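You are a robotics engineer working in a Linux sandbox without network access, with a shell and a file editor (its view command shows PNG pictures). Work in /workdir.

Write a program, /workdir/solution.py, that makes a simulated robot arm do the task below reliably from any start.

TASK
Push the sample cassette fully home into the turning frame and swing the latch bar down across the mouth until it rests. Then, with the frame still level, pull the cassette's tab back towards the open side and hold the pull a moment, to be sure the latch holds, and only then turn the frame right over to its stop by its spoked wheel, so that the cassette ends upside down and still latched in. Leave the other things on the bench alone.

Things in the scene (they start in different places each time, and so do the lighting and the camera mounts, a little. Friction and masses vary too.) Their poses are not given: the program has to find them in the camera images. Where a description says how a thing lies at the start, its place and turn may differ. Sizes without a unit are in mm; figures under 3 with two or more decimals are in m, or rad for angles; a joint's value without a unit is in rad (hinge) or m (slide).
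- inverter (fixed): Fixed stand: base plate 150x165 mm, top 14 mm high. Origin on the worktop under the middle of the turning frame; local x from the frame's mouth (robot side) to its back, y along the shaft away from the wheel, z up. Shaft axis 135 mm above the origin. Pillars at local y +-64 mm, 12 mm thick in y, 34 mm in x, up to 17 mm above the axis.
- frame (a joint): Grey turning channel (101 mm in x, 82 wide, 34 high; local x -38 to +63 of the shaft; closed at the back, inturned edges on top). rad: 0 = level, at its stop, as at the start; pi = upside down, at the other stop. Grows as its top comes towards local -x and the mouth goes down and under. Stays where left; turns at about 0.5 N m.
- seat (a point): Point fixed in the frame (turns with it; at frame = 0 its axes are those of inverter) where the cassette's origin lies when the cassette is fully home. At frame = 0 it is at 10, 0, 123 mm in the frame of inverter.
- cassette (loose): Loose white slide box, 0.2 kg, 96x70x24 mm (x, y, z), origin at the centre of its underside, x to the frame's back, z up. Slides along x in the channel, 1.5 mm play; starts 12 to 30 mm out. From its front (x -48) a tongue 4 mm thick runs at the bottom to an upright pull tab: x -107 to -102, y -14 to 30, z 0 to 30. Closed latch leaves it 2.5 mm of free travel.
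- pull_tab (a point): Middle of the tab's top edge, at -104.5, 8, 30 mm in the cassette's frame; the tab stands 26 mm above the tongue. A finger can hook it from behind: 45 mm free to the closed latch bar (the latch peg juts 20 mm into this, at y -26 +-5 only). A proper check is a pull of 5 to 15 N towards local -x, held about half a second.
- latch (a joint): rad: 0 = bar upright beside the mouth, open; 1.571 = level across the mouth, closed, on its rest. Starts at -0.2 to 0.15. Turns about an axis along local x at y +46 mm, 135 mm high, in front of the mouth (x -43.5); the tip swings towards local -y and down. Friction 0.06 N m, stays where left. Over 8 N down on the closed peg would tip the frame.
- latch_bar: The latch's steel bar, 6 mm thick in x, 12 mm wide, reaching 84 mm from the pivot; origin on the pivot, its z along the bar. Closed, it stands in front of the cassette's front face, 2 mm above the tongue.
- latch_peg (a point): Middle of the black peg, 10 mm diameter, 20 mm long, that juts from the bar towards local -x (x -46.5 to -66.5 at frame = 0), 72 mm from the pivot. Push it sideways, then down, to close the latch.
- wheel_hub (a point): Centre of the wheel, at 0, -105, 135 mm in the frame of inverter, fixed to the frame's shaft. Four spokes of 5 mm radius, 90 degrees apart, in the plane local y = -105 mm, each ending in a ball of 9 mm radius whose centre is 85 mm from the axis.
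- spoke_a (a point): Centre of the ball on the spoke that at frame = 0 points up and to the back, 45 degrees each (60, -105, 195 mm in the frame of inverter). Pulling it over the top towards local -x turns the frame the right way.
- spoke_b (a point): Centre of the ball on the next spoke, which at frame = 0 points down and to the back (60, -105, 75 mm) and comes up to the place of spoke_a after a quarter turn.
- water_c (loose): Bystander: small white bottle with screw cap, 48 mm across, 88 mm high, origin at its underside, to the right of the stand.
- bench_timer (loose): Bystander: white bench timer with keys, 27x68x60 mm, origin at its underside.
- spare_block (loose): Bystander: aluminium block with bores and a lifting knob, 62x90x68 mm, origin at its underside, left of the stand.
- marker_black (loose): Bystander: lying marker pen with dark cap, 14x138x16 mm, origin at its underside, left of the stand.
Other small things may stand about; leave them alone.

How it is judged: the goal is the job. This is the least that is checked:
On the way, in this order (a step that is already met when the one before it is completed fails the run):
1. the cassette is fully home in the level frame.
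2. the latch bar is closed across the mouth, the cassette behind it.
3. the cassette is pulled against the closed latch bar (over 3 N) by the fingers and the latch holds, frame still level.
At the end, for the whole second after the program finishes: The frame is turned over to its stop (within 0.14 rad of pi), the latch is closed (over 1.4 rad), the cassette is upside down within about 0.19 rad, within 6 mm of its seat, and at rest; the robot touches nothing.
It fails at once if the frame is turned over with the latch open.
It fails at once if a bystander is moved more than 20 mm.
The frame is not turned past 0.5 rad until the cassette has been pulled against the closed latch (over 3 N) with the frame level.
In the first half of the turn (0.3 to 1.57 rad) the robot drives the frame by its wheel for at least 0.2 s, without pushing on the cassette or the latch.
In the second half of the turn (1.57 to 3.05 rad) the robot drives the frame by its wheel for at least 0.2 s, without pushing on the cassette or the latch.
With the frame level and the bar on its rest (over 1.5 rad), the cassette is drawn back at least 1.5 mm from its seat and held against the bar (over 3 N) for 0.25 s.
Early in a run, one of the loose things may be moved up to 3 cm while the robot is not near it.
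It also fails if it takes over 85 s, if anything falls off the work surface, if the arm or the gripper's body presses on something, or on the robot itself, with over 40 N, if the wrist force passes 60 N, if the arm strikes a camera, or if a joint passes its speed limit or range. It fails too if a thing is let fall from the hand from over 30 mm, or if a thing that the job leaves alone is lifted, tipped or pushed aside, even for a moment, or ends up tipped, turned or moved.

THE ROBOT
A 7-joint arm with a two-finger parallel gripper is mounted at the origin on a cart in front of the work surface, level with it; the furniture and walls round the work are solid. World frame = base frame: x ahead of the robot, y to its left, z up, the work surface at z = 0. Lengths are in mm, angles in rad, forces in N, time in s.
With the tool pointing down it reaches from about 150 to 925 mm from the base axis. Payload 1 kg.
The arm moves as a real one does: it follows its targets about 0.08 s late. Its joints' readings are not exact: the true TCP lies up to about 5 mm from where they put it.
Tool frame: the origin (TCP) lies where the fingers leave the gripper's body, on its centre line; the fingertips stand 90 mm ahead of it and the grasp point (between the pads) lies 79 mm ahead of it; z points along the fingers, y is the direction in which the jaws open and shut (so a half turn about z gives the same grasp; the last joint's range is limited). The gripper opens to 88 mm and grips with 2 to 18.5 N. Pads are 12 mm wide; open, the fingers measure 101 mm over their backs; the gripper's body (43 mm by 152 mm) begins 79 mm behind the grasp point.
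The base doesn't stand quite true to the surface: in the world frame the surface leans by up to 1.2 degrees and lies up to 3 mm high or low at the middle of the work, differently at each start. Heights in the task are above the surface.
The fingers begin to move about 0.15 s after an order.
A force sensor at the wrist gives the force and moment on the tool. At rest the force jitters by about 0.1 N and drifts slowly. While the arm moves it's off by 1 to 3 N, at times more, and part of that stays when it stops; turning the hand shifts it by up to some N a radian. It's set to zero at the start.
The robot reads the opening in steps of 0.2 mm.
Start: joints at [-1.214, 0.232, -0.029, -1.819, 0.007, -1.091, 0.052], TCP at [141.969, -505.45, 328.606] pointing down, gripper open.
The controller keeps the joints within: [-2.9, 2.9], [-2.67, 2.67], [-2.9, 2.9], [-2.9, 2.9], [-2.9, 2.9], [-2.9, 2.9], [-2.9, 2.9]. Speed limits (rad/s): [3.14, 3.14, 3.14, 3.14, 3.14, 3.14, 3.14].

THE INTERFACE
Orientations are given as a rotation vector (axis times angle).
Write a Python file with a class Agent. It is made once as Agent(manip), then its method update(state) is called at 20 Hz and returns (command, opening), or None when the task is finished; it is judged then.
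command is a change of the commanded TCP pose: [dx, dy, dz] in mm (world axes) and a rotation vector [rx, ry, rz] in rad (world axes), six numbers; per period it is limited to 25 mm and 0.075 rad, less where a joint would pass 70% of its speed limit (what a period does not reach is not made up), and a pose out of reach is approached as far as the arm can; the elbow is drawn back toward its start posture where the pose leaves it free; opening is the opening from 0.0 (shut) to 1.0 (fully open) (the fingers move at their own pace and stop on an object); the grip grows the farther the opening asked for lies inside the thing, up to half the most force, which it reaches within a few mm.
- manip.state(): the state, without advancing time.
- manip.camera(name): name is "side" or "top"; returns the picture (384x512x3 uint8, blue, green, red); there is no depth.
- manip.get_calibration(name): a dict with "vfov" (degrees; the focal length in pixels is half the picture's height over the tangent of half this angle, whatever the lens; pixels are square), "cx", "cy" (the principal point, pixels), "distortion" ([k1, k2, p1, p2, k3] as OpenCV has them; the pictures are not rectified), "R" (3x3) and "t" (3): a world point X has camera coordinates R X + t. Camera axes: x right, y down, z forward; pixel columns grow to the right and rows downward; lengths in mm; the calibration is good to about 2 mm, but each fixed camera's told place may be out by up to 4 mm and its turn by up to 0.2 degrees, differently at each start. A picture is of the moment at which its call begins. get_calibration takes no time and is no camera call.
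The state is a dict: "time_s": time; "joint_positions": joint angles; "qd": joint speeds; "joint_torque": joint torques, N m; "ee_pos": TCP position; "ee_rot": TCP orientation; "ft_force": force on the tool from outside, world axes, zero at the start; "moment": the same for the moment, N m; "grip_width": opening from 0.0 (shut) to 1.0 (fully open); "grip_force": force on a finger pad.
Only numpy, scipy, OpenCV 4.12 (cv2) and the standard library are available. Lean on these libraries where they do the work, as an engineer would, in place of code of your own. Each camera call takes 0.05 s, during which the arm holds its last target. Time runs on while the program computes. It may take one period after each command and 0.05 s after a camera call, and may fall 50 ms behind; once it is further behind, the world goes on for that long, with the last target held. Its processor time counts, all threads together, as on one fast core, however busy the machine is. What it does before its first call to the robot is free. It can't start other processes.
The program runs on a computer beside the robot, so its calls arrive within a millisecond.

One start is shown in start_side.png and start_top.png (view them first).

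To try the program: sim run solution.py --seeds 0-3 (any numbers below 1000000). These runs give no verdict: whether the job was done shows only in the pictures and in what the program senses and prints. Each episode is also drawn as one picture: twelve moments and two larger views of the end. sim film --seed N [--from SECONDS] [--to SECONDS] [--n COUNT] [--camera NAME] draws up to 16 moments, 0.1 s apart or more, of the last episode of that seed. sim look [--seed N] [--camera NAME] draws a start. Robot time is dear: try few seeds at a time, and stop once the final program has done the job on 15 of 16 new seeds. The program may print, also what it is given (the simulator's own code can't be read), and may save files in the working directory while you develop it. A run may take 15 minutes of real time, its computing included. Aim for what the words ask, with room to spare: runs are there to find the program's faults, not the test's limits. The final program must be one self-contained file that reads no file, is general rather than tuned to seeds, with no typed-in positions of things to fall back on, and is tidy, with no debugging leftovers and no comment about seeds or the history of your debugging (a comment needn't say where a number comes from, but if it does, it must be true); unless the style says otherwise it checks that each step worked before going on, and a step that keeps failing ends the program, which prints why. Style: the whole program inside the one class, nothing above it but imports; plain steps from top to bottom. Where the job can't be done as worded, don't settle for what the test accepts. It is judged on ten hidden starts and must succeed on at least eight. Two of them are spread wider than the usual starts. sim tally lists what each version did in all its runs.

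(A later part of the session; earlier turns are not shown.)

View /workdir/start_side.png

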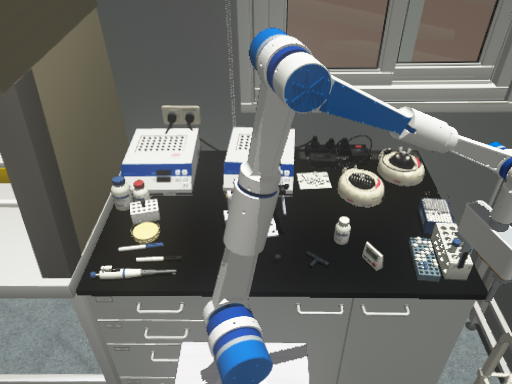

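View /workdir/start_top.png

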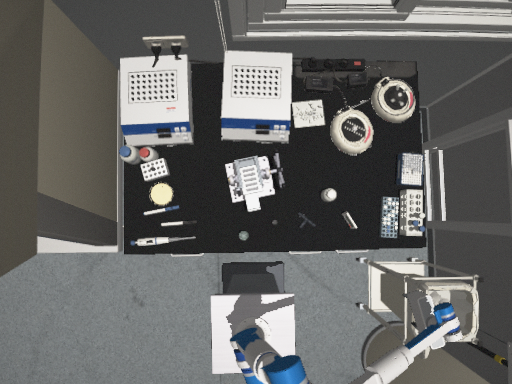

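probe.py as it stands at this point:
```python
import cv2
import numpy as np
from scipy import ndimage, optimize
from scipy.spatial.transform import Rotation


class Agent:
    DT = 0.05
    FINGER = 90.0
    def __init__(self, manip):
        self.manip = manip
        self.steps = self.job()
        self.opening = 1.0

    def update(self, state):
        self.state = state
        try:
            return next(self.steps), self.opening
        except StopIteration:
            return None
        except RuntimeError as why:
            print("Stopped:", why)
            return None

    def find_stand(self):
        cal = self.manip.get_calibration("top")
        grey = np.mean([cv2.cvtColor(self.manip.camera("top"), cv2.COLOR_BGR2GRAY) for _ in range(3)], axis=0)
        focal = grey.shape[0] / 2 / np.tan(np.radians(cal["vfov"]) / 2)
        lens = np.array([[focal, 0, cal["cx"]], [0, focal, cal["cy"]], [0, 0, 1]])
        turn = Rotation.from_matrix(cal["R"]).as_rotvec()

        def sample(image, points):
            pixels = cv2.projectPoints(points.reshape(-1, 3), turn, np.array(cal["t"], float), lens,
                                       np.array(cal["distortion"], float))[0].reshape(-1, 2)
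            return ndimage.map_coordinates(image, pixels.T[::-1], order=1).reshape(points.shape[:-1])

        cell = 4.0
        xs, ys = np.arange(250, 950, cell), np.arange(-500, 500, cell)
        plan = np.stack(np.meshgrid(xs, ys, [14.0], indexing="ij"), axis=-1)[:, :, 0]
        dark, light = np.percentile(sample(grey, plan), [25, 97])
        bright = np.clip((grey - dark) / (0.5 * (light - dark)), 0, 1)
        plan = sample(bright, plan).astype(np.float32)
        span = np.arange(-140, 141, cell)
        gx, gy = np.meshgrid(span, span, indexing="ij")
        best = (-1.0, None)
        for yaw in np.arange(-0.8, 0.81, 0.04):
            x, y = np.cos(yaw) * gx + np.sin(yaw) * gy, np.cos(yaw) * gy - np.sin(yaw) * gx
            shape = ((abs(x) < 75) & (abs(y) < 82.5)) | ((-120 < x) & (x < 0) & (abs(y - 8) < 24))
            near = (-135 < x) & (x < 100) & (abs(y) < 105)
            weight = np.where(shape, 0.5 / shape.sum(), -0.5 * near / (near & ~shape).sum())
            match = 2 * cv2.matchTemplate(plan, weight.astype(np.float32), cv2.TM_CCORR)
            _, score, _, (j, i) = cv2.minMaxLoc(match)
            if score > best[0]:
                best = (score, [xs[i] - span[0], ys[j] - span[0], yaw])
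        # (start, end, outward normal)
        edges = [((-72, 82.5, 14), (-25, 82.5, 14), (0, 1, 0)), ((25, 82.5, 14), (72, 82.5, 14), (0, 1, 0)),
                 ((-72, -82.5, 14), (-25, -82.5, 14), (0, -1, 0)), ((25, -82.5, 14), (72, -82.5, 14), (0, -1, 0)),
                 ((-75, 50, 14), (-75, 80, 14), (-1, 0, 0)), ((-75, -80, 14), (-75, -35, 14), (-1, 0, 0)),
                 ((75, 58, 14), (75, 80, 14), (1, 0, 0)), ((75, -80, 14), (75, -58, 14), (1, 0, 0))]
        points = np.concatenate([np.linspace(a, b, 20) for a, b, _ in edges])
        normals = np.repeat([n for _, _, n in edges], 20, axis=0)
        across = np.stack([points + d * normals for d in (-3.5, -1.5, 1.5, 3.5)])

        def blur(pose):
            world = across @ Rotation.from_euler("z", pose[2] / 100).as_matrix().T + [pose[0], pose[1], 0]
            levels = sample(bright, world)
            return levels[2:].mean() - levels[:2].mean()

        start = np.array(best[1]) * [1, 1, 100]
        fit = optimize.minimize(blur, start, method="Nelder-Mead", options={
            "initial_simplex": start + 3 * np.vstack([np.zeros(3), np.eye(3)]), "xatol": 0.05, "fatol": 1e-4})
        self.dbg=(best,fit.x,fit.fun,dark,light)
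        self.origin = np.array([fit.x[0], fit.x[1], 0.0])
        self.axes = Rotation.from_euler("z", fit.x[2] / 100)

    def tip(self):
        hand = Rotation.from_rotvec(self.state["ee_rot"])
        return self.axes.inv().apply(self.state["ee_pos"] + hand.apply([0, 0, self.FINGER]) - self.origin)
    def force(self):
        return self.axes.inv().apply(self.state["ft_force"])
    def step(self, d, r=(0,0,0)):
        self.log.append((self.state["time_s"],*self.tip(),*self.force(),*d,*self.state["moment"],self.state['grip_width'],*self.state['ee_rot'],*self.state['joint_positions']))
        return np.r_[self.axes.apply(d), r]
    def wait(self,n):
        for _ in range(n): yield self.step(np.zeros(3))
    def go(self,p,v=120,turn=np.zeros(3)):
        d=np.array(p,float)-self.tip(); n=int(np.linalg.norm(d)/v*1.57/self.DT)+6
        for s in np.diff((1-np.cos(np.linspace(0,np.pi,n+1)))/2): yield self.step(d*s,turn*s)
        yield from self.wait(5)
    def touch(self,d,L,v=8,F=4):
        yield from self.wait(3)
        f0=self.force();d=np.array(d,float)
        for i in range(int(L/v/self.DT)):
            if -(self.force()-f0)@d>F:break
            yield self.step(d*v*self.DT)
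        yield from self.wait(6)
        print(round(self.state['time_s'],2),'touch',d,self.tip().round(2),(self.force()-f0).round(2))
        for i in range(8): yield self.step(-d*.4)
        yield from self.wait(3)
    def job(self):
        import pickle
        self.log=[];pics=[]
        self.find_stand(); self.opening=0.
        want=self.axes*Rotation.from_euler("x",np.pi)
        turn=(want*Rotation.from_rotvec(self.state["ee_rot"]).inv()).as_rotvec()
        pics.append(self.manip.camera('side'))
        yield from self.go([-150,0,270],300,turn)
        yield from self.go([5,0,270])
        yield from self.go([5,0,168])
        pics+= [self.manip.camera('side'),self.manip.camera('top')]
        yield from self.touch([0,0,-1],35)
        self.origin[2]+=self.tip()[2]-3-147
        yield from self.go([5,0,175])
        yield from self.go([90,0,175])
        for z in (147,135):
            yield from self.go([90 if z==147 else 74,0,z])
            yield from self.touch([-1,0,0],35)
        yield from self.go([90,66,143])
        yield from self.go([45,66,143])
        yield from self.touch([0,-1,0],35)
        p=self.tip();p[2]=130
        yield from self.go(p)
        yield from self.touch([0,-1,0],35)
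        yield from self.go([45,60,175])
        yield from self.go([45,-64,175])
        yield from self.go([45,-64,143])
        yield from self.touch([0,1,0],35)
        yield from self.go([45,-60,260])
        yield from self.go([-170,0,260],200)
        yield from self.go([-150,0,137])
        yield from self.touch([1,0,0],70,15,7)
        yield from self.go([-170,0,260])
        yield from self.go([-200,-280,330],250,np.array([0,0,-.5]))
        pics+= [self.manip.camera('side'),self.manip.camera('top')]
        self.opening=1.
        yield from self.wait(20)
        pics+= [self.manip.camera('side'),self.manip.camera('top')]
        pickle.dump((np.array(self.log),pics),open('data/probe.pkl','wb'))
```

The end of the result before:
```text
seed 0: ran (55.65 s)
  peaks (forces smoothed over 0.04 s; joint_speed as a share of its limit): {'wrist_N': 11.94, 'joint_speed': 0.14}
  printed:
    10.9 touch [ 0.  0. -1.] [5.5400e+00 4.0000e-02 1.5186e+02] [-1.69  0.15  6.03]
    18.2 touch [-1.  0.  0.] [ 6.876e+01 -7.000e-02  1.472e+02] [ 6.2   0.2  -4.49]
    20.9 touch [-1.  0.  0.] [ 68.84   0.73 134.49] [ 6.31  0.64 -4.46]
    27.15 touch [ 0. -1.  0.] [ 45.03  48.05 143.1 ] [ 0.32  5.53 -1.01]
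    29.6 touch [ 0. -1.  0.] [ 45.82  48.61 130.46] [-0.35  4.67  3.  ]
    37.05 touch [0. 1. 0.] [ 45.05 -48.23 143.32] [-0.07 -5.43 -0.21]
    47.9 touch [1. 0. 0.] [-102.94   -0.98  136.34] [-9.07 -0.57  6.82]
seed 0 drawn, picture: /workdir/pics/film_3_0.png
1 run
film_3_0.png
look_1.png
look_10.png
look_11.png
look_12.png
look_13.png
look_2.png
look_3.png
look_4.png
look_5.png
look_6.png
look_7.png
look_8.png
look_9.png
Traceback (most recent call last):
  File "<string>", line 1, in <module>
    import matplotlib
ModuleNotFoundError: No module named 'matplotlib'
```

```bash
cd /workdir; cat > plot.py <<'E'
import numpy as np,cv2
def plot(t,series,fn='p.png',W=1800,H=220):
    rows=[]
    for name,Y in series:
        Y=np.asarray(Y).reshape(len(t),-1);im=np.full((H,W,3),255,'u1');lo,hi=Y.min(),Y.max()+1e-6
        X=(t-t[0])/(t[-1]-t[0])*(W-70)+60
        for g in np.arange(np.ceil(t[0]),t[-1],2 if t[-1]-t[0]>20 else .5):
            x=int(np.interp(g,t,X));cv2.line(im,(x,0),(x,H),(225,)*3);cv2.putText(im,'%g'%g,(x,H-2),0,.35,(0,0,0))
        st=10**np.floor(np.log10((hi-lo)/2.5));st*=[1,2,5][int(np.searchsorted([8,16],(hi-lo)/st))]
        f=lambda y:H-15-(y-lo)/(hi-lo)*(H-30)
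        for g in np.arange(np.ceil(lo/st)*st,hi,st):
            cv2.line(im,(55,int(f(g))),(W,int(f(g))),(225,)*3);cv2.putText(im,'%g'%round(g,3),(5,int(f(g))),0,.4,(0,0,0))
        for k in range(Y.shape[1]): cv2.polylines(im,[np.int32(np.c_[X,f(Y[:,k])])],False,[(0,0,220),(0,150,0),(220,0,0),(0,0,0)][k%4],1,cv2.LINE_AA)
        cv2.putText(im,name,(70,12),0,.5,(0,0,0));rows.append(im)
    cv2.imwrite(fn,np.vstack(rows))
E
python3 -c "
import pickle,numpy as np,cv2
from plot import plot
np.set_printoptions(suppress=True,precision=2,linewidth=150)
L,p=pickle.load(open('data/probe.pkl','rb'))
plot(L[:,0],[('tip',L[:,1:4]),('F',L[:,4:7]),('M',L[:,10:13]),('q',L[:,17:21])],H=300)
for a,b in((10.1,11.4),(17.4,18.7),(47,48.4)):print(L[(L[:,0]>a)&(L[:,0]<b)][:,:10])
print(L[400,17:])
cv2.imwrite('z.png',np.vstack([np.hstack([cv2.resize(p[i],None,fx=1.8,fy=1.8,interpolation=cv2.INTER_CUBIC) for i in r]) for r in ((1,2),(3,5))]))
"
```

View /workdir/p.png

View /workdir/z.png

View /workdir/pics/film_3_0.png

```text
[[ 10.15   5.1    0.03 154.44  -5.15  -3.28   0.06   0.     0.    -0.4 ]
 [ 10.2    5.1    0.02 154.04  -5.24  -3.51   0.01   0.     0.    -0.4 ]
 [ 10.25   5.1    0.02 153.64  -5.41  -3.62   0.18   0.     0.    -0.4 ]
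 [ 10.3    5.1    0.02 153.24  -4.97  -3.75   0.21   0.     0.    -0.4 ]
 [ 10.35   5.1    0.02 152.84  -5.04  -3.84   0.01   0.     0.    -0.4 ]
 [ 10.4    5.1    0.02 152.45  -5.29  -3.47   0.15   0.     0.    -0.4 ]
 [ 10.45   5.1    0.03 152.04  -5.27  -3.32  -0.01   0.     0.    -0.4 ]
 [ 10.5    5.12   0.02 151.94  -5.86  -3.31   3.13   0.     0.    -0.4 ]
 [ 10.55   5.15   0.02 151.92  -6.65  -3.4    3.9    0.     0.    -0.4 ]
 [ 10.6    5.37   0.03 151.88  -6.63  -3.5    5.34   0.     0.     0.  ]
 [ 10.65   5.52   0.04 151.84  -7.1   -3.51   7.     0.     0.     0.  ]
 [ 10.7    5.55   0.03 151.84  -7.05  -3.5    6.8    0.     0.     0.  ]
 [ 10.75   5.55   0.04 151.85  -7.3   -3.54   6.61   0.     0.     0.  ]
 [ 10.8    5.55   0.04 151.85  -7.1   -3.55   6.37   0.     0.     0.  ]
 [ 10.85   5.55   0.03 151.85  -7.01  -3.53   6.22   0.     0.     0.  ]
 [ 10.9    5.54   0.04 151.86  -6.84  -3.45   6.19  -0.    -0.     0.4 ]
 [ 10.95   5.54   0.04 151.86  -6.67  -3.48   5.87  -0.    -0.     0.4 ]
 [ 11.     5.54   0.04 151.87  -6.29  -3.39   5.46  -0.    -0.     0.4 ]
 [ 11.05   5.53   0.04 151.87  -6.11  -3.4    5.32  -0.    -0.     0.4 ]
 [ 11.1    5.51   0.03 151.88  -5.44  -3.5    4.88  -0.    -0.     0.4 ]
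 [ 11.15   5.49   0.03 151.92  -5.18  -3.41   3.49  -0.    -0.     0.4 ]
 [ 11.2    5.46   0.03 151.96  -4.3   -3.27   2.09  -0.    -0.     0.4 ]
 [ 11.25   5.18  -0.01 152.    -4.43  -3.37   1.32  -0.    -0.     0.4 ]
 [ 11.3    4.83  -0.06 152.01  -4.67  -3.64   1.01   0.     0.     0.  ]
 [ 11.35   4.51  -0.11 152.03  -5.05  -3.52   0.39   0.     0.     0.  ]]
[[ 17.45  70.91  -0.07 147.1   -5.15  -3.91  -0.32  -0.4    0.     0.  ]
 [ 17.5   70.51  -0.07 147.1   -5.12  -3.98  -0.35  -0.4    0.     0.  ]
 [ 17.55  70.11  -0.07 147.09  -5.09  -3.77  -0.68  -0.4    0.     0.  ]
 [ 17.6   69.71  -0.07 147.1   -5.23  -3.87  -0.85  -0.4    0.     0.  ]
 [ 17.65  69.31  -0.07 147.09  -5.23  -3.82  -0.82  -0.4    0.     0.  ]
 [ 17.7   68.91  -0.07 147.09  -5.47  -3.81  -0.53  -0.4    0.     0.  ]
 [ 17.75  68.81  -0.07 147.12  -4.31  -3.71  -1.4   -0.4    0.     0.  ]
 [ 17.8   68.8   -0.07 147.14  -3.18  -3.46  -1.99  -0.4    0.     0.  ]
 [ 17.85  68.78  -0.07 147.16  -2.09  -3.39  -3.05  -0.4    0.     0.  ]
 [ 17.9   68.77  -0.07 147.18  -0.76  -3.33  -3.81   0.     0.     0.  ]
 [ 17.95  68.76  -0.06 147.19   0.66  -3.25  -4.78   0.     0.     0.  ]
 [ 18.    68.76  -0.07 147.2    0.96  -3.25  -4.79   0.     0.     0.  ]
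 [ 18.05  68.76  -0.07 147.2    0.98  -3.41  -4.79   0.     0.     0.  ]
 [ 18.1   68.76  -0.06 147.2    1.04  -3.46  -4.86   0.     0.     0.  ]
 [ 18.15  68.76  -0.07 147.2    1.06  -3.42  -4.77   0.     0.     0.  ]
 [ 18.2   68.76  -0.07 147.2    0.95  -3.38  -4.86   0.4   -0.    -0.  ]
 [ 18.25  68.76  -0.07 147.2    0.92  -3.46  -4.71   0.4   -0.    -0.  ]
 [ 18.3   68.76  -0.07 147.2    1.12  -3.43  -4.78   0.4   -0.    -0.  ]
 [ 18.35  68.76  -0.07 147.2    0.97  -3.44  -4.89   0.4   -0.    -0.  ]
 [ 18.4   68.76  -0.06 147.22   0.63  -3.53  -5.65   0.4   -0.    -0.  ]
 [ 18.45  68.76  -0.06 147.22   0.24  -3.68  -5.57   0.4   -0.    -0.  ]
 [ 18.5   68.77  -0.06 147.21  -0.44  -3.81  -5.02   0.4   -0.    -0.  ]
 [ 18.55  68.77  -0.06 147.2   -1.03  -3.64  -4.51   0.4   -0.    -0.  ]
 [ 18.6   68.78  -0.06 147.21  -2.16  -3.69  -3.33   0.     0.     0.  ]
 [ 18.65  68.8   -0.05 147.37  -3.68  -3.55  -2.07   0.     0.     0.  ]]
[[  47.05 -108.7    -0.53  136.89   -6.     -3.42   -0.2     0.75    0.      0.  ]
 [  47.1  -107.94   -0.58  136.88   -5.99   -3.07    0.12    0.75    0.      0.  ]
 [  47.15 -107.18   -0.62  136.89   -5.96   -3.2     0.05    0.75    0.      0.  ]
 [  47.2  -106.43   -0.67  136.89   -5.92   -3.21   -0.41    0.75    0.      0.  ]
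 [  47.25 -105.67   -0.73  136.89   -5.82   -2.98   -0.37    0.75    0.      0.  ]
 [  47.3  -104.92   -0.79  136.89   -5.94   -3.18   -0.11    0.75    0.      0.  ]
 [  47.35 -104.16   -0.85  136.89   -5.87   -3.25   -0.3     0.75    0.      0.  ]
 [  47.4  -103.4    -0.91  136.89   -5.76   -3.21   -0.29    0.75    0.      0.  ]
 [  47.45 -102.85   -0.99  136.87   -6.98   -3.14    0.85    0.75    0.      0.  ]
 [  47.5  -102.85   -0.99  136.83   -9.25   -3.53    2.93    0.75    0.      0.  ]
 [  47.55 -102.85   -0.98  136.77  -11.24   -3.64    4.58    0.75    0.      0.  ]
 [  47.6  -102.88   -0.98  136.65  -12.87   -3.75    6.      0.      0.      0.  ]
 [  47.65 -102.91   -0.98  136.51  -14.15   -3.9     6.59    0.      0.      0.  ]
 [  47.7  -102.93   -0.98  136.36  -14.09   -3.93    6.7     0.      0.      0.  ]
 [  47.75 -102.94   -0.99  136.34  -14.04   -3.93    6.62    0.      0.      0.  ]
 [  47.8  -102.94   -0.98  136.34  -14.15   -3.94    6.76    0.      0.      0.  ]
 [  47.85 -102.94   -0.98  136.34  -14.05   -4.06    6.75    0.      0.      0.  ]
 [  47.9  -102.94   -0.98  136.34  -13.99   -4.1     6.65   -0.4    -0.     -0.  ]
 [  47.95 -102.94   -0.98  136.34  -14.07   -4.06    6.67   -0.4    -0.     -0.  ]
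 [  48.   -102.94   -0.98  136.34  -14.08   -4.17    6.68   -0.4    -0.     -0.  ]
 [  48.05 -102.94   -0.98  136.34  -14.09   -4.12    6.74   -0.4    -0.     -0.  ]
 [  48.1  -102.94   -0.98  136.33  -13.69   -3.97    6.66   -0.4    -0.     -0.  ]
 [  48.15 -102.95   -0.98  136.31  -13.11   -3.94    6.41   -0.4    -0.     -0.  ]
 [  48.2  -102.95   -0.99  136.32  -12.29   -3.65    5.74   -0.4    -0.     -0.  ]
 [  48.25 -102.95   -0.98  136.32  -11.59   -3.61    4.73   -0.4    -0.     -0.  ]
 [  48.3  -102.95   -0.98  136.33  -10.74   -3.4     4.02    0.      0.      0.  ]
 [  48.35 -102.95   -0.98  136.34  -10.02   -3.23    3.1     0.      0.      0.  ]]
[-0.09  0.54  0.03 -1.61 -0.02 -0.99  0.24]
```

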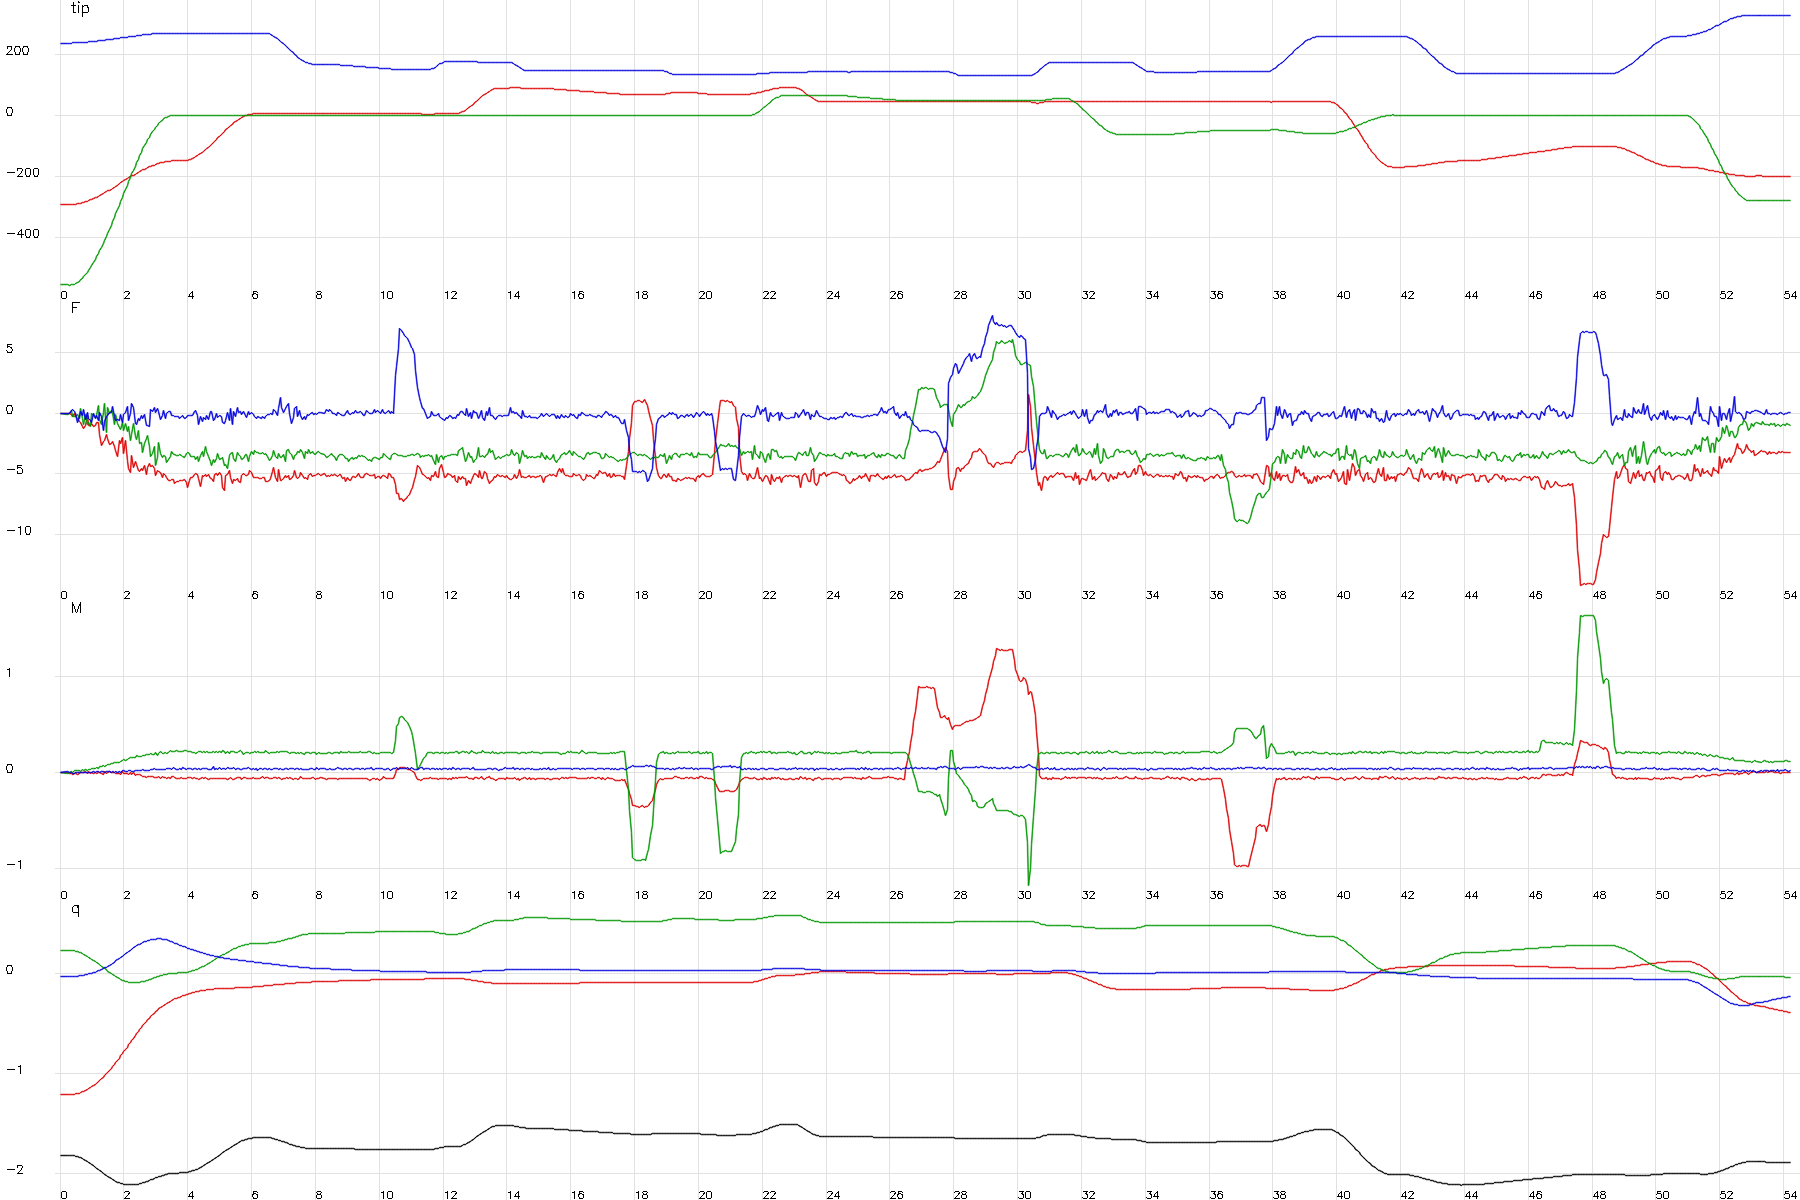

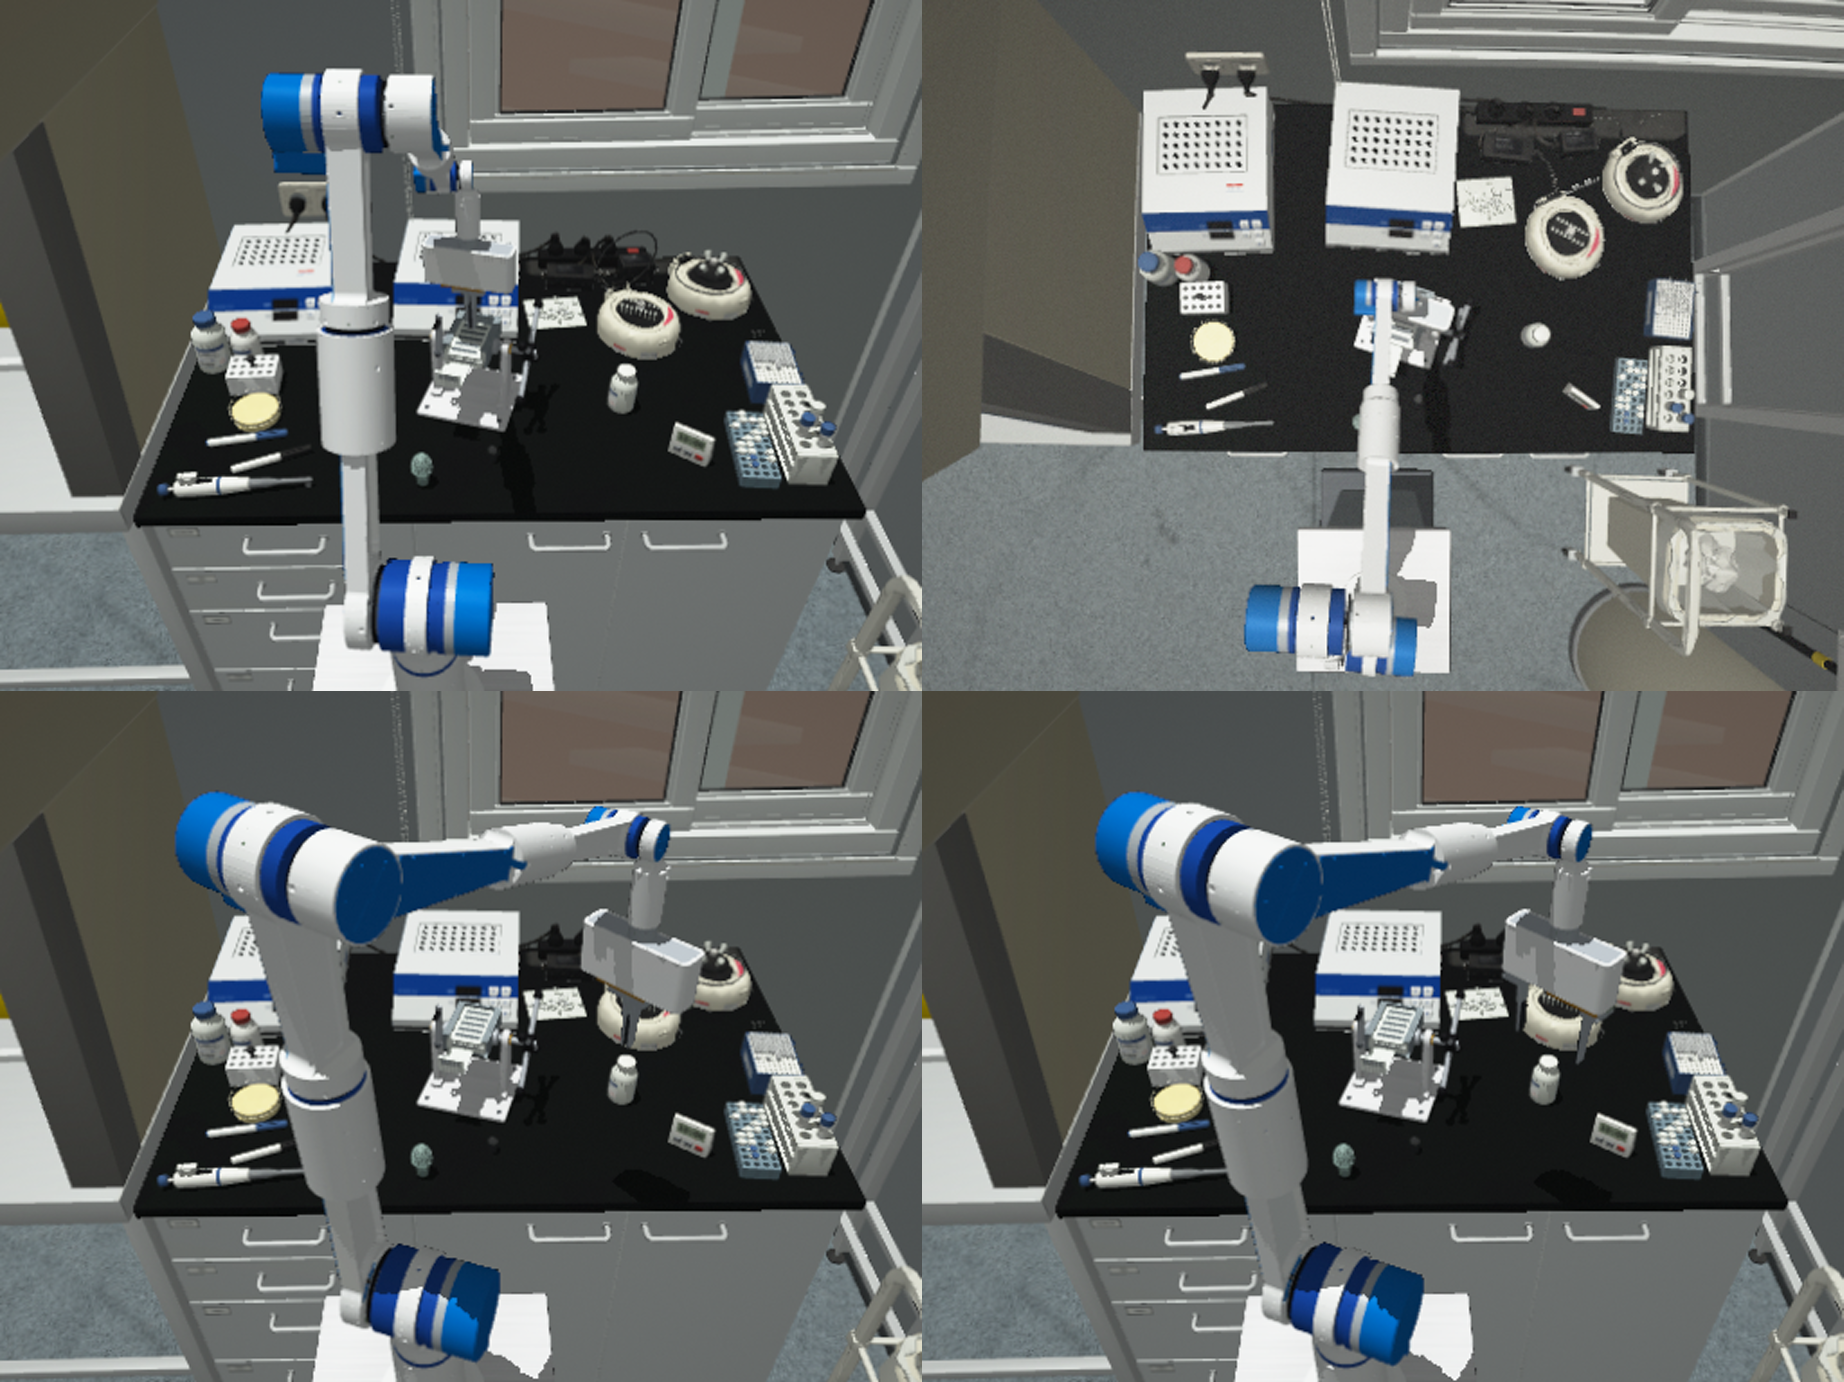

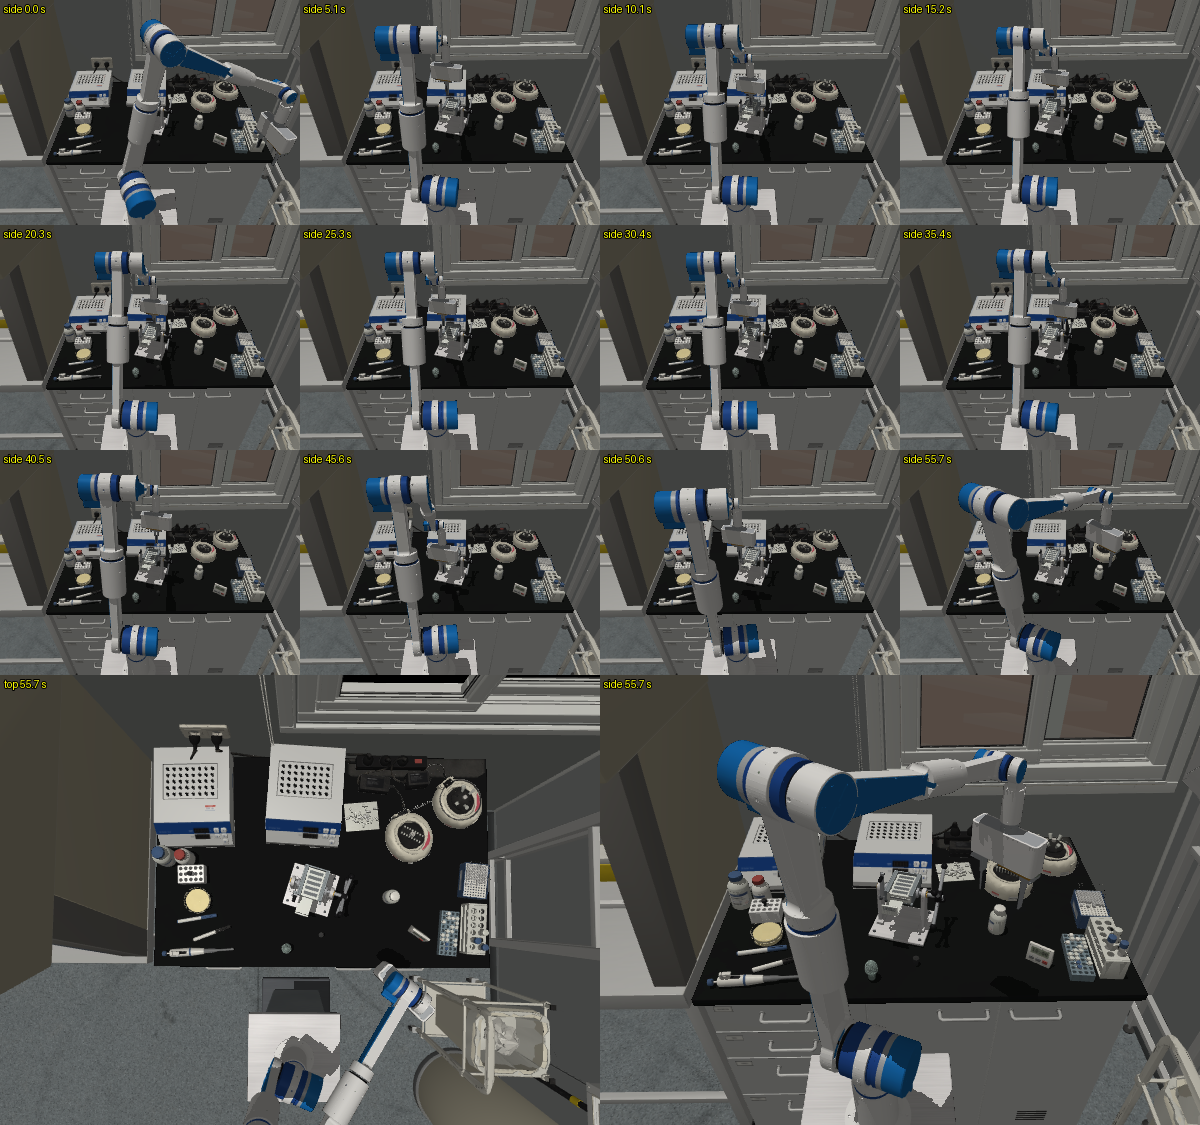

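```bash
cd /workdir; cat > solution.py <<'E'
import cv2
import numpy as np
from scipy import ndimage, optimize
from scipy.spatial.transform import Rotation


class Agent:
    """Loads, latches, pull-tests and turns over the cassette, using the shut fingers as one probe.

    The top camera finds the stand and a few touches on the frame sharpen that pose. Every point below
    is a place of the fingertips in the stand's own frame (x to the back, y away from the wheel, z up), in mm.
    """

    PERIOD = 0.05
    TRIES = 3
    X, Y, Z = np.eye(3)

    FINGER_LENGTH = 90.0
    FINGER_HALF_X = 6.0
    FINGER_HALF_Y = 7.0
    CLEAR_Z = 245.0            # above the open latch bar and the wheel

    AXIS_Z = 135.0
    FRAME_BACK = 63.0
    FRAME_SIDE = 41.0
    CASSETTE_TOP = 147.0
    TAB_FRONT = -97.0          # with the cassette home
    TAB_BACK = -92.0
    TAB_Y = 8.0
    LATCH_PLAY = 2.5
    LATCH_PIVOT_Y = 46.0
    PEG_X = -59.0              # towards the peg's free end, so that the fingers miss the bar
    PEG_ARM = 72.0
    PEG_RADIUS = 5.0
    WHEEL_Y = -105.0
    BALL_ARM = 85.0
    BALL_RADIUS = 9.0
    SPOKE_RADIUS = 5.0
    SPOKE_ARM = 72.0           # where the fingertips' edge bears on a spoke, just inside its ball

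    def __init__(self, manip):
        self.manip = manip
        self.state = None
        self.origin = None     # pose of the stand in the world
        self.axes = None
        self.aim = None        # commanded place of the fingertips in the world
        self.bias = np.zeros(3)
        self.steps = self.job()

    def update(self, state):
        self.state = state
        try:
            return next(self.steps), 0.0
        except StopIteration:
            print("Done: the cassette is latched in, pull-tested and turned over.")
        except RuntimeError as why:
            print("Stopped:", why)
        return None

    # ---- The job ----

    def job(self):
        yield from self.find_stand()
        yield from self.approach()
        yield from self.feel_frame()
        yield from self.push_home()
        yield from self.feel_height()
        yield from self.close_latch()
        yield from self.pull_test()
        yield from self.turn_over()

    def find_stand(self):
        """Find the bright base plate on the dark bench in the top picture."""
        for _ in range(self.TRIES):
            brightness = self.look()
            pose, match = self.search_plate(brightness)
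            pose, contrast = self.fit_plate(brightness, pose)
            if match > 0.55 and contrast > 0.35:
                self.origin = np.array([pose[0], pose[1], 0.0])
                self.axes = Rotation.from_euler("z", pose[2])
                return
            yield from self.wait(0.5)
        raise RuntimeError(f"the stand was not found (match {match:.2f}, edge contrast {contrast:.2f})")

    def approach(self):
        """Bring the hand over the stand, pointing down, with its jaws along the shaft."""
        down = self.axes * Rotation.from_euler("x", np.pi)
        above = np.array([42.0, 66.0, self.CLEAR_Z + 20])
        self.aim = self.to_world(self.tip())
        for _ in range(self.TRIES):
            turn = (down * Rotation.from_rotvec(self.state["ee_rot"]).inv()).as_rotvec()
            yield from self.move(above, speed=400, turn=turn, limit=25)
            yield from self.tare()
            self.aim = self.to_world(self.tip())
            if np.linalg.norm(self.tip() - above) < 5 and self.state["grip_width"] < 0.03:
                return
        raise RuntimeError("the shut fingers did not arrive over the stand")

    def feel_frame(self):
        """Touch the frame's side once and its back twice, and correct the stand's x, y and yaw."""
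        side = yield from self.probe([42, 66, 140], -self.Y, 34, "the frame's side")
        self.origin += self.axes.apply((side[1] - self.FRAME_SIDE - self.FINGER_HALF_Y) * self.Y)
        yield from self.move([42, 58, 140])
        yield from self.move([87, 58, 140])
        left = yield from self.probe([87, 30, 140], -self.X, 34, "the frame's back")
        yield from self.move(left + 7 * self.X)
        right = yield from self.probe([left[0] + 7, -30, 140], -self.X, 14, "the frame's back")
        yield from self.move(right + 7 * self.X)

        skew = np.arctan2(right[0] - left[0], left[1] - right[1])
        if abs(skew) > 0.07:
            raise RuntimeError(f"touch and camera disagree on the stand's yaw by {skew:.2f} rad")
        on_side = self.to_world([side[0], self.FRAME_SIDE + self.FINGER_HALF_Y, 0])
        on_back = self.to_world((left + right) / 2)
        self.axes = self.axes * Rotation.from_euler("z", skew)
        self.origin += self.axes.apply([self.to_stand(on_back)[0] - self.FRAME_BACK - self.FINGER_HALF_X,
                                        self.to_stand(on_side)[1] - self.FRAME_SIDE - self.FINGER_HALF_Y, 0])

    def push_home(self):
        """Push on the tab's front, from well outside any place it can have, until the cassette is on its seat."""
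        home = self.TAB_FRONT - self.FINGER_HALF_X
        yield from self.hop([home - 70, 3, 138], over=180)
        yield from self.press(self.X, 64, force=5, speed=35)
        for attempt in range(self.TRIES):
            stopped = yield from self.press(self.X, 40, force=5 + 3 * attempt, speed=10, tare=False)
            short = home - self.tip()[0]
            yield from self.move(self.tip() - 6 * self.X)
            if stopped and abs(short) < 1.5:
                return
            yield from self.tare()
        raise RuntimeError(f"the cassette does not go home (the fingers end {short:.1f} mm short of its seat)")

    def feel_height(self):
        """Touch the cassette's top behind the shaft, where a press cannot tip the frame, and correct z."""
        start = [20, 0, self.CASSETTE_TOP + 14]
        yield from self.hop(start, over=175)
        top = yield from self.probe(start, -self.Z, 28, "the cassette's top")
        self.origin[2] += top[2] - self.CASSETTE_TOP
        yield from self.move([20, 0, 175])

    def close_latch(self):
        """Sweep the peg sideways along its arc, then press it from above on to its rest."""
        def peg(angle):
            return np.array([self.PEG_X, self.LATCH_PIVOT_Y - self.PEG_ARM * np.sin(angle),
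                             self.AXIS_Z + self.PEG_ARM * np.cos(angle)])

        beside = (self.PEG_RADIUS + self.FINGER_HALF_Y) * self.Y - 9 * self.Z
        on_top = self.PEG_RADIUS * self.Z
        for _ in range(self.TRIES):
            yield from self.hop(peg(-0.33) + beside, over=self.CLEAR_Z)
            yield from self.follow([peg(a) + beside for a in np.linspace(-0.33, 1.0, 40)])
            yield from self.move(peg(1.0) + beside + 4 * self.Y)
            yield from self.hop(peg(1.0) + on_top + 4 * self.Z, over=peg(1.0)[2] + 12)
            yield from self.tare()
            yield from self.follow([peg(a) + on_top for a in np.linspace(0.95, 1.49, 24)])
            stopped = yield from self.press(-self.Z, 13, force=3, speed=5, tare=False)
            gap = self.tip()[2] - (peg(np.pi / 2) + on_top)[2]
            yield from self.move(self.tip() + 10 * self.Z)
            if stopped and abs(gap) < 3:
                return
        raise RuntimeError(f"the latch does not come to rest (the fingers end {gap:.1f} mm above the closed peg)")

    def pull_test(self):
        """Hook the tab from behind, at the height of the shaft, and hold the cassette against the bar."""
        hook = np.array([self.TAB_BACK + self.FINGER_HALF_X + 8, self.TAB_Y, 134])
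        yield from self.hop(hook, over=168)
        for _ in range(self.TRIES):
            yield from self.press(-self.X, 22, force=8.5, speed=8)
            pulls = []
            for _ in range(14):
                pulls.append(self.force()[0])
                yield from self.wait(self.PERIOD)
            drawn = self.TAB_BACK + self.FINGER_HALF_X - self.tip()[0]
            yield from self.move(hook)
            if drawn > self.LATCH_PLAY + 3:
                raise RuntimeError(f"the latch does not hold: the cassette came {drawn:.1f} mm out")
            if drawn > 1.5 and 5 < min(pulls) and max(pulls) < 15:
                return
        raise RuntimeError(f"no proper pull on the latch ({np.mean(pulls):.1f} N, drawn {drawn:.1f} mm)")

    def turn_over(self):
        """Draw spoke a, then spoke b, over the top of the wheel, the second one until the frame meets its stop."""
        yield from self.draw_spoke("a", to_stop=False)
        yield from self.draw_spoke("b", to_stop=True)
        yield from self.move([*self.tip()[:2], self.CLEAR_Z + 30])

    def draw_spoke(self, name, to_stop):
        """Push a spoke from 45 to 135 degrees, counted from the stand's +x over the top."""
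        reached, end = np.pi / 4, 3 * np.pi / 4
        for _ in range(self.TRIES):
            angle = reached - 0.17
            yield from self.hop(self.behind_spoke(angle), over=self.CLEAR_Z)
            yield from self.tare()
            loads, blocked = [], False
            while not blocked and angle < end + (0.25 if to_stop else 0.08):
                careful = angle < np.pi / 4 + 0.05 or (to_stop and angle > end - 0.05)
                angle += (0.2 if careful else 0.5) * self.PERIOD
                yield self.command(self.behind_spoke(angle))
                load = self.force() @ [np.sin(angle), 0, -np.cos(angle)]
                if load > 2.5:
                    loads.append(load)
                    reached = self.spoke_angle()
                blocked = load > (min(np.median(loads) + 7, 25) if len(loads) > 30 else 25)
            yield from self.wait(0.2)
            yield from self.follow([self.behind_spoke(a) for a in np.linspace(angle, self.spoke_angle() - 0.08, 8)])
            if blocked == to_stop and abs(reached - end) < (0.06 if to_stop else 0.12):
                return
        raise RuntimeError(f"spoke {name} was {'blocked' if blocked else 'lost'} at {np.degrees(reached):.0f} degrees")

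    def behind_spoke(self, angle):
        """Fingertip place at which the upright fingers just touch a spoke's ball or, past the top, its rod."""
        cos, sin = np.cos(angle), np.sin(angle)
        x = max(self.BALL_ARM * cos + self.BALL_RADIUS, self.SPOKE_ARM * cos + self.SPOKE_RADIUS * sin)
        z = self.AXIS_Z + self.SPOKE_ARM * sin - self.SPOKE_RADIUS * cos
        return np.array([x + self.FINGER_HALF_X, self.WHEEL_Y, z])

    def spoke_angle(self):
        """Angle of a spoke that the fingers are pushing."""
        x, _, z = self.tip() - [self.FINGER_HALF_X, 0, self.AXIS_Z]
        by_ball = np.arccos(np.clip((x - self.BALL_RADIUS) / self.BALL_ARM, -1, 1))
        by_rod = np.arctan2(z, x) + np.arcsin(self.SPOKE_RADIUS / np.hypot(x, z))
        return max(by_ball, by_rod)

    # ---- Seeing ----

    def look(self):
        """Take top pictures; return a function that gives the brightness (bench 0, stand 1) at world points."""
        cal = self.manip.get_calibration("top")
        grey = np.mean([cv2.cvtColor(self.manip.camera("top"), cv2.COLOR_BGR2GRAY) for _ in range(3)], axis=0)
        focal = grey.shape[0] / 2 / np.tan(np.radians(cal["vfov"]) / 2)
        lens = np.array([[focal, 0, cal["cx"]], [0, focal, cal["cy"]], [0, 0, 1]])
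        camera = (Rotation.from_matrix(cal["R"]).as_rotvec(), np.array(cal["t"], float),
                  lens, np.array(cal["distortion"], float))

        def sample(image, points):
            pixels = cv2.projectPoints(points.reshape(-1, 3), *camera)[0].reshape(-1, 2)
            return ndimage.map_coordinates(image, pixels.T[::-1], order=1).reshape(points.shape[:-1])

        dark, light = np.percentile(sample(grey, self.plan_grid(10.0)), [25, 97])
        levels = np.clip((grey - dark) / (0.5 * (light - dark)), 0, 1)
        return lambda points: sample(levels, points)

    @staticmethod
    def plan_grid(cell):
        """World points, at the height of the plate's top, over the area that the arm can work in."""
        x, y = np.meshgrid(np.arange(200, 950, cell), np.arange(-500, 500, cell), indexing="ij")
        return np.dstack([x, y, np.full_like(x, 14.0)])

    def search_plate(self, brightness):
        """Best (x, y, yaw) and score for a bright plate and tongue with a dark border."""
        cell, half = 4.0, 35
        grid = self.plan_grid(cell)
        plan = brightness(grid).astype(np.float32)
        u, v = cell * np.mgrid[-half:half + 1, -half:half + 1]
        found = []
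        for yaw in np.arange(-0.88, 0.9, 0.04):
            x, y = np.cos(yaw) * u + np.sin(yaw) * v, np.cos(yaw) * v - np.sin(yaw) * u
            stand = ((abs(x) < 75) & (abs(y) < 82.5)) | ((-120 < x) & (x < 0) & (abs(y - self.TAB_Y) < 24))
            border = (-135 < x) & (x < 100) & (abs(y) < 105) & ~stand
            template = (stand / stand.sum() - border / border.sum()).astype(np.float32)
            _, score, _, (column, row) = cv2.minMaxLoc(cv2.matchTemplate(plan, template, cv2.TM_CCORR))
            found.append((np.array([*grid[row + half, column + half, :2], yaw]), score))
        return max(found, key=lambda candidate: candidate[1])

    @staticmethod
    def fit_plate(brightness, pose):
        """Refine (x, y, yaw) for the sharpest contrast across the edges near the plate's four corners."""
        points, normals = [], []
        for sx in (-1, 1):
            for sy in (-1, 1):
                points += [(sx * x, sy * 82.5, 14) for x in np.linspace(25, 72, 20)]
                points += [(sx * 75, sy * y, 14) for y in np.linspace(52, 80, 20)]
                normals += [(0, sy, 0)] * 20 + [(sx, 0, 0)] * 20
        across = np.stack([np.array(points) + d * np.array(normals) for d in (-3.5, -1.5, 1.5, 3.5)])
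        scale = np.array([1, 1, 0.01])

        def cost(change):
            x, y, yaw = pose + scale * change
            levels = brightness(across @ Rotation.from_euler("z", yaw).as_matrix().T + [x, y, 0])
            return levels[2:].mean() - levels[:2].mean()

        fit = optimize.minimize(cost, np.zeros(3), method="Nelder-Mead",
                                options={"initial_simplex": 3 * np.eye(4, 3, -1), "xatol": 0.05})
        return pose + scale * fit.x, -fit.fun

    # ---- Feeling and moving ----

    def to_world(self, point):
        return self.origin + self.axes.apply(point)

    def to_stand(self, point):
        return self.axes.inv().apply(point - self.origin)

    def tip(self):
        hand = Rotation.from_rotvec(self.state["ee_rot"])
        return self.to_stand(self.state["ee_pos"] + hand.apply(self.FINGER_LENGTH * self.Z))

    def force(self):
        return self.axes.inv().apply(self.state["ft_force"] - self.bias)

    def command(self, point, turn=(0, 0, 0)):
        target = self.to_world(point)
        change, self.aim = target - self.aim, target
        return np.concatenate([change, turn])

    def wait(self, seconds):
        for _ in range(round(seconds / self.PERIOD)):
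            yield np.zeros(6)

    def tare(self):
        """Let the free hand settle and take the force reading as zero."""
        yield from self.wait(0.15)
        readings = []
        for _ in range(3):
            yield from self.wait(self.PERIOD)
            readings.append(self.state["ft_force"])
        self.bias = np.mean(readings, axis=0)

    def follow(self, points, turns=None, limit=15):
        """Pass one point a period; give up if the force grows by more than the limit."""
        allowed = np.linalg.norm(self.force()) + limit
        for i, point in enumerate(points):
            if np.linalg.norm(self.force()) > allowed:
                raise RuntimeError(f"the hand ran into something at {self.tip().round()} in the stand's frame")
            yield self.command(point) if turns is None else self.command(point, turns[i])

    def move(self, point, speed=200, turn=(0, 0, 0), limit=15):
        """Go in a straight line, starting and stopping smoothly."""
        start = self.to_stand(self.aim)
        way = point - start
        seconds = np.pi / 2 * max(np.linalg.norm(way) / speed, np.linalg.norm(turn))
        if seconds > 0.001:
            share = (1 - np.cos(np.linspace(0, np.pi, int(seconds / self.PERIOD) + 6))) / 2
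            yield from self.follow(start + np.outer(share[1:], way), np.outer(np.diff(share), turn), limit)

    def hop(self, point, over):
        """Go up to a height, across, and down to the point."""
        x, y, _ = self.to_stand(self.aim)
        yield from self.move([x, y, over])
        yield from self.move([point[0], point[1], over])
        yield from self.move(point, speed=120)

    def press(self, direction, reach, force, speed, tare=True):
        """Advance until something stops the fingers with this force; return whether that happened.

        In contact the hand gives way to forces across the direction, which might otherwise tip the frame.
        """
        if tare:
            yield from self.tare()
        stride = speed * self.PERIOD
        last = self.tip()
        for _ in range(int(reach / stride) + 1):
            load = -self.force() @ direction
            stalled = (self.tip() - last) @ direction < stride / 2
            if load > (force if stalled else force + 3):
                yield from self.wait(0.15)
                if -self.force() @ direction > 0.8 * force:
                    return True
            across = self.force() + load * direction
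            give = 0.06 * across if load > 1.5 and stalled else 0
            last = self.tip()
            yield self.command(self.to_stand(self.aim) + stride * direction + give)
        return False

    def probe(self, start, direction, reach, what):
        """Feel from a start point for a surface; return the fingertips' place on it."""
        for _ in range(self.TRIES):
            yield from self.move(start, speed=120)
            if (yield from self.press(direction, reach, force=2.5, speed=12)):
                return self.tip()
        raise RuntimeError(f"{what} was not felt where the camera put it")
E
cat > devtail.py <<'E'


import pickle, time
_A = Agent
class Agent(_A):
    def __init__(s, m):
        s.log=[]; s.pics=[]; s.marks=[]
        _A.__init__(s, m)
    def update(s, st):
        r=_A.update(s, st)
        if s.aim is not None:
            s.log.append((st['time_s'],*s.tip(),*s.force(),*s.to_stand(s.aim),*st['joint_positions']))
        if r is None:
            s.pics += [s.manip.camera('side'), s.manip.camera('top')]
            pickle.dump((np.array(s.log),s.pics,s.origin,s.axes.as_rotvec()[2],s.manip.get_calibration('side'),s.manip.get_calibration('top')),open('data/r_%d_%d.pkl'%tuple(s.o0[:2]),'wb'))
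        return r
    def approach(s):
        s.o0=s.origin.copy(); s.y0=s.axes.as_rotvec()[2]; print('vision',s.o0.round(1),round(s.y0,3))
        yield from _A.approach(s)
    def close_latch(s):
        print('corr',(s.origin-s.o0).round(1),round(s.axes.as_rotvec()[2]-s.y0,4))
        yield from _A.close_latch(s)
    def press(s,d,*a,**k):
        r=yield from _A.press(s,d,*a,**k)
        print('%.1f'%s.state['time_s'],'press',d+0,r,s.tip().round(1),s.force().round(1))
        return r
    def draw_spoke(s,n,to_stop):
        i=len(s.log)
        yield from _A.draw_spoke(s,n,to_stop)
        L=np.array(s.log[i:]);F=np.linalg.norm(L[:,4:7],axis=1);c=F>3;c[:20]=0
        x,z=L[c,1]-6,L[c,3]-135
        print('%.1f'%s.state['time_s'],'spoke',n,'maxangle %.1f'%np.degrees((np.arctan2(z,x)+np.arcsin(5/np.hypot(x,z))).max()),'F med %.1f max %.1f'%(np.median(F[c]),F.max()),'y %.1f..%.1f'%(L[c,2].min(),L[c,2].max()))
E
cat solution.py devtail.py > dev.py; sim run dev.py --seeds 0; ls data
```

```text
seed 0: ran (59.85 s)
  peaks (forces smoothed over 0.04 s; joint_speed as a share of its limit): {'wrist_N': 15.84, 'joint_speed': 0.17}
  printed:
    vision [582.8 -54.7   0. ] -0.292
    7.5 press [ 0. -1.  0.] True [ 42.2  48.3 139.9] [ 1.6  4.1 -1.6]
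    11.2 press [-1.  0.  0.] True [ 68.6  30.5 140. ] [ 5.8  0.5 -4.1]
    13.7 press [-1.  0.  0.] True [ 69.  -29.6 140. ] [ 5.8 -0.5 -4.4]
    19.6 press [1. 0. 0.] False [-110.5    3.3  137.8] [-0.5  0.9  1. ]
    20.6 press [1. 0. 0.] True [-102.8    2.7  137.7] [-6.2 -0.   4.4]
    24.4 press [ 0.  0. -1.] True [ 20.3   0.5 151.8] [-2.6 -0.1  6.3]
    corr [-0.2  0.1  4.8] 0.0064
    34.0 press [ 0.  0. -1.] True [-58.7 -25.3 138.8] [-2.  -0.7  4.8]
    38.2 press [-1.  0.  0.] True [-88.5   8.6 134.4] [ 9.5 -0.2 -3.6]
    48.6 spoke a maxangle 136.2 F med 8.1 max 10.7 y -104.7..-104.5
    57.5 spoke b maxangle 138.0 F med 7.7 max 16.3 y -105.0..-103.7
    Done: the cassette is latched in, pull-tested and turned over.
seed 0 drawn, picture: /workdir/pics/film_4_0.png
1 run
g1799214678880994535.pkl
g1799214678900954196.pkl
probe.pkl
r_582_-54.pkl
```

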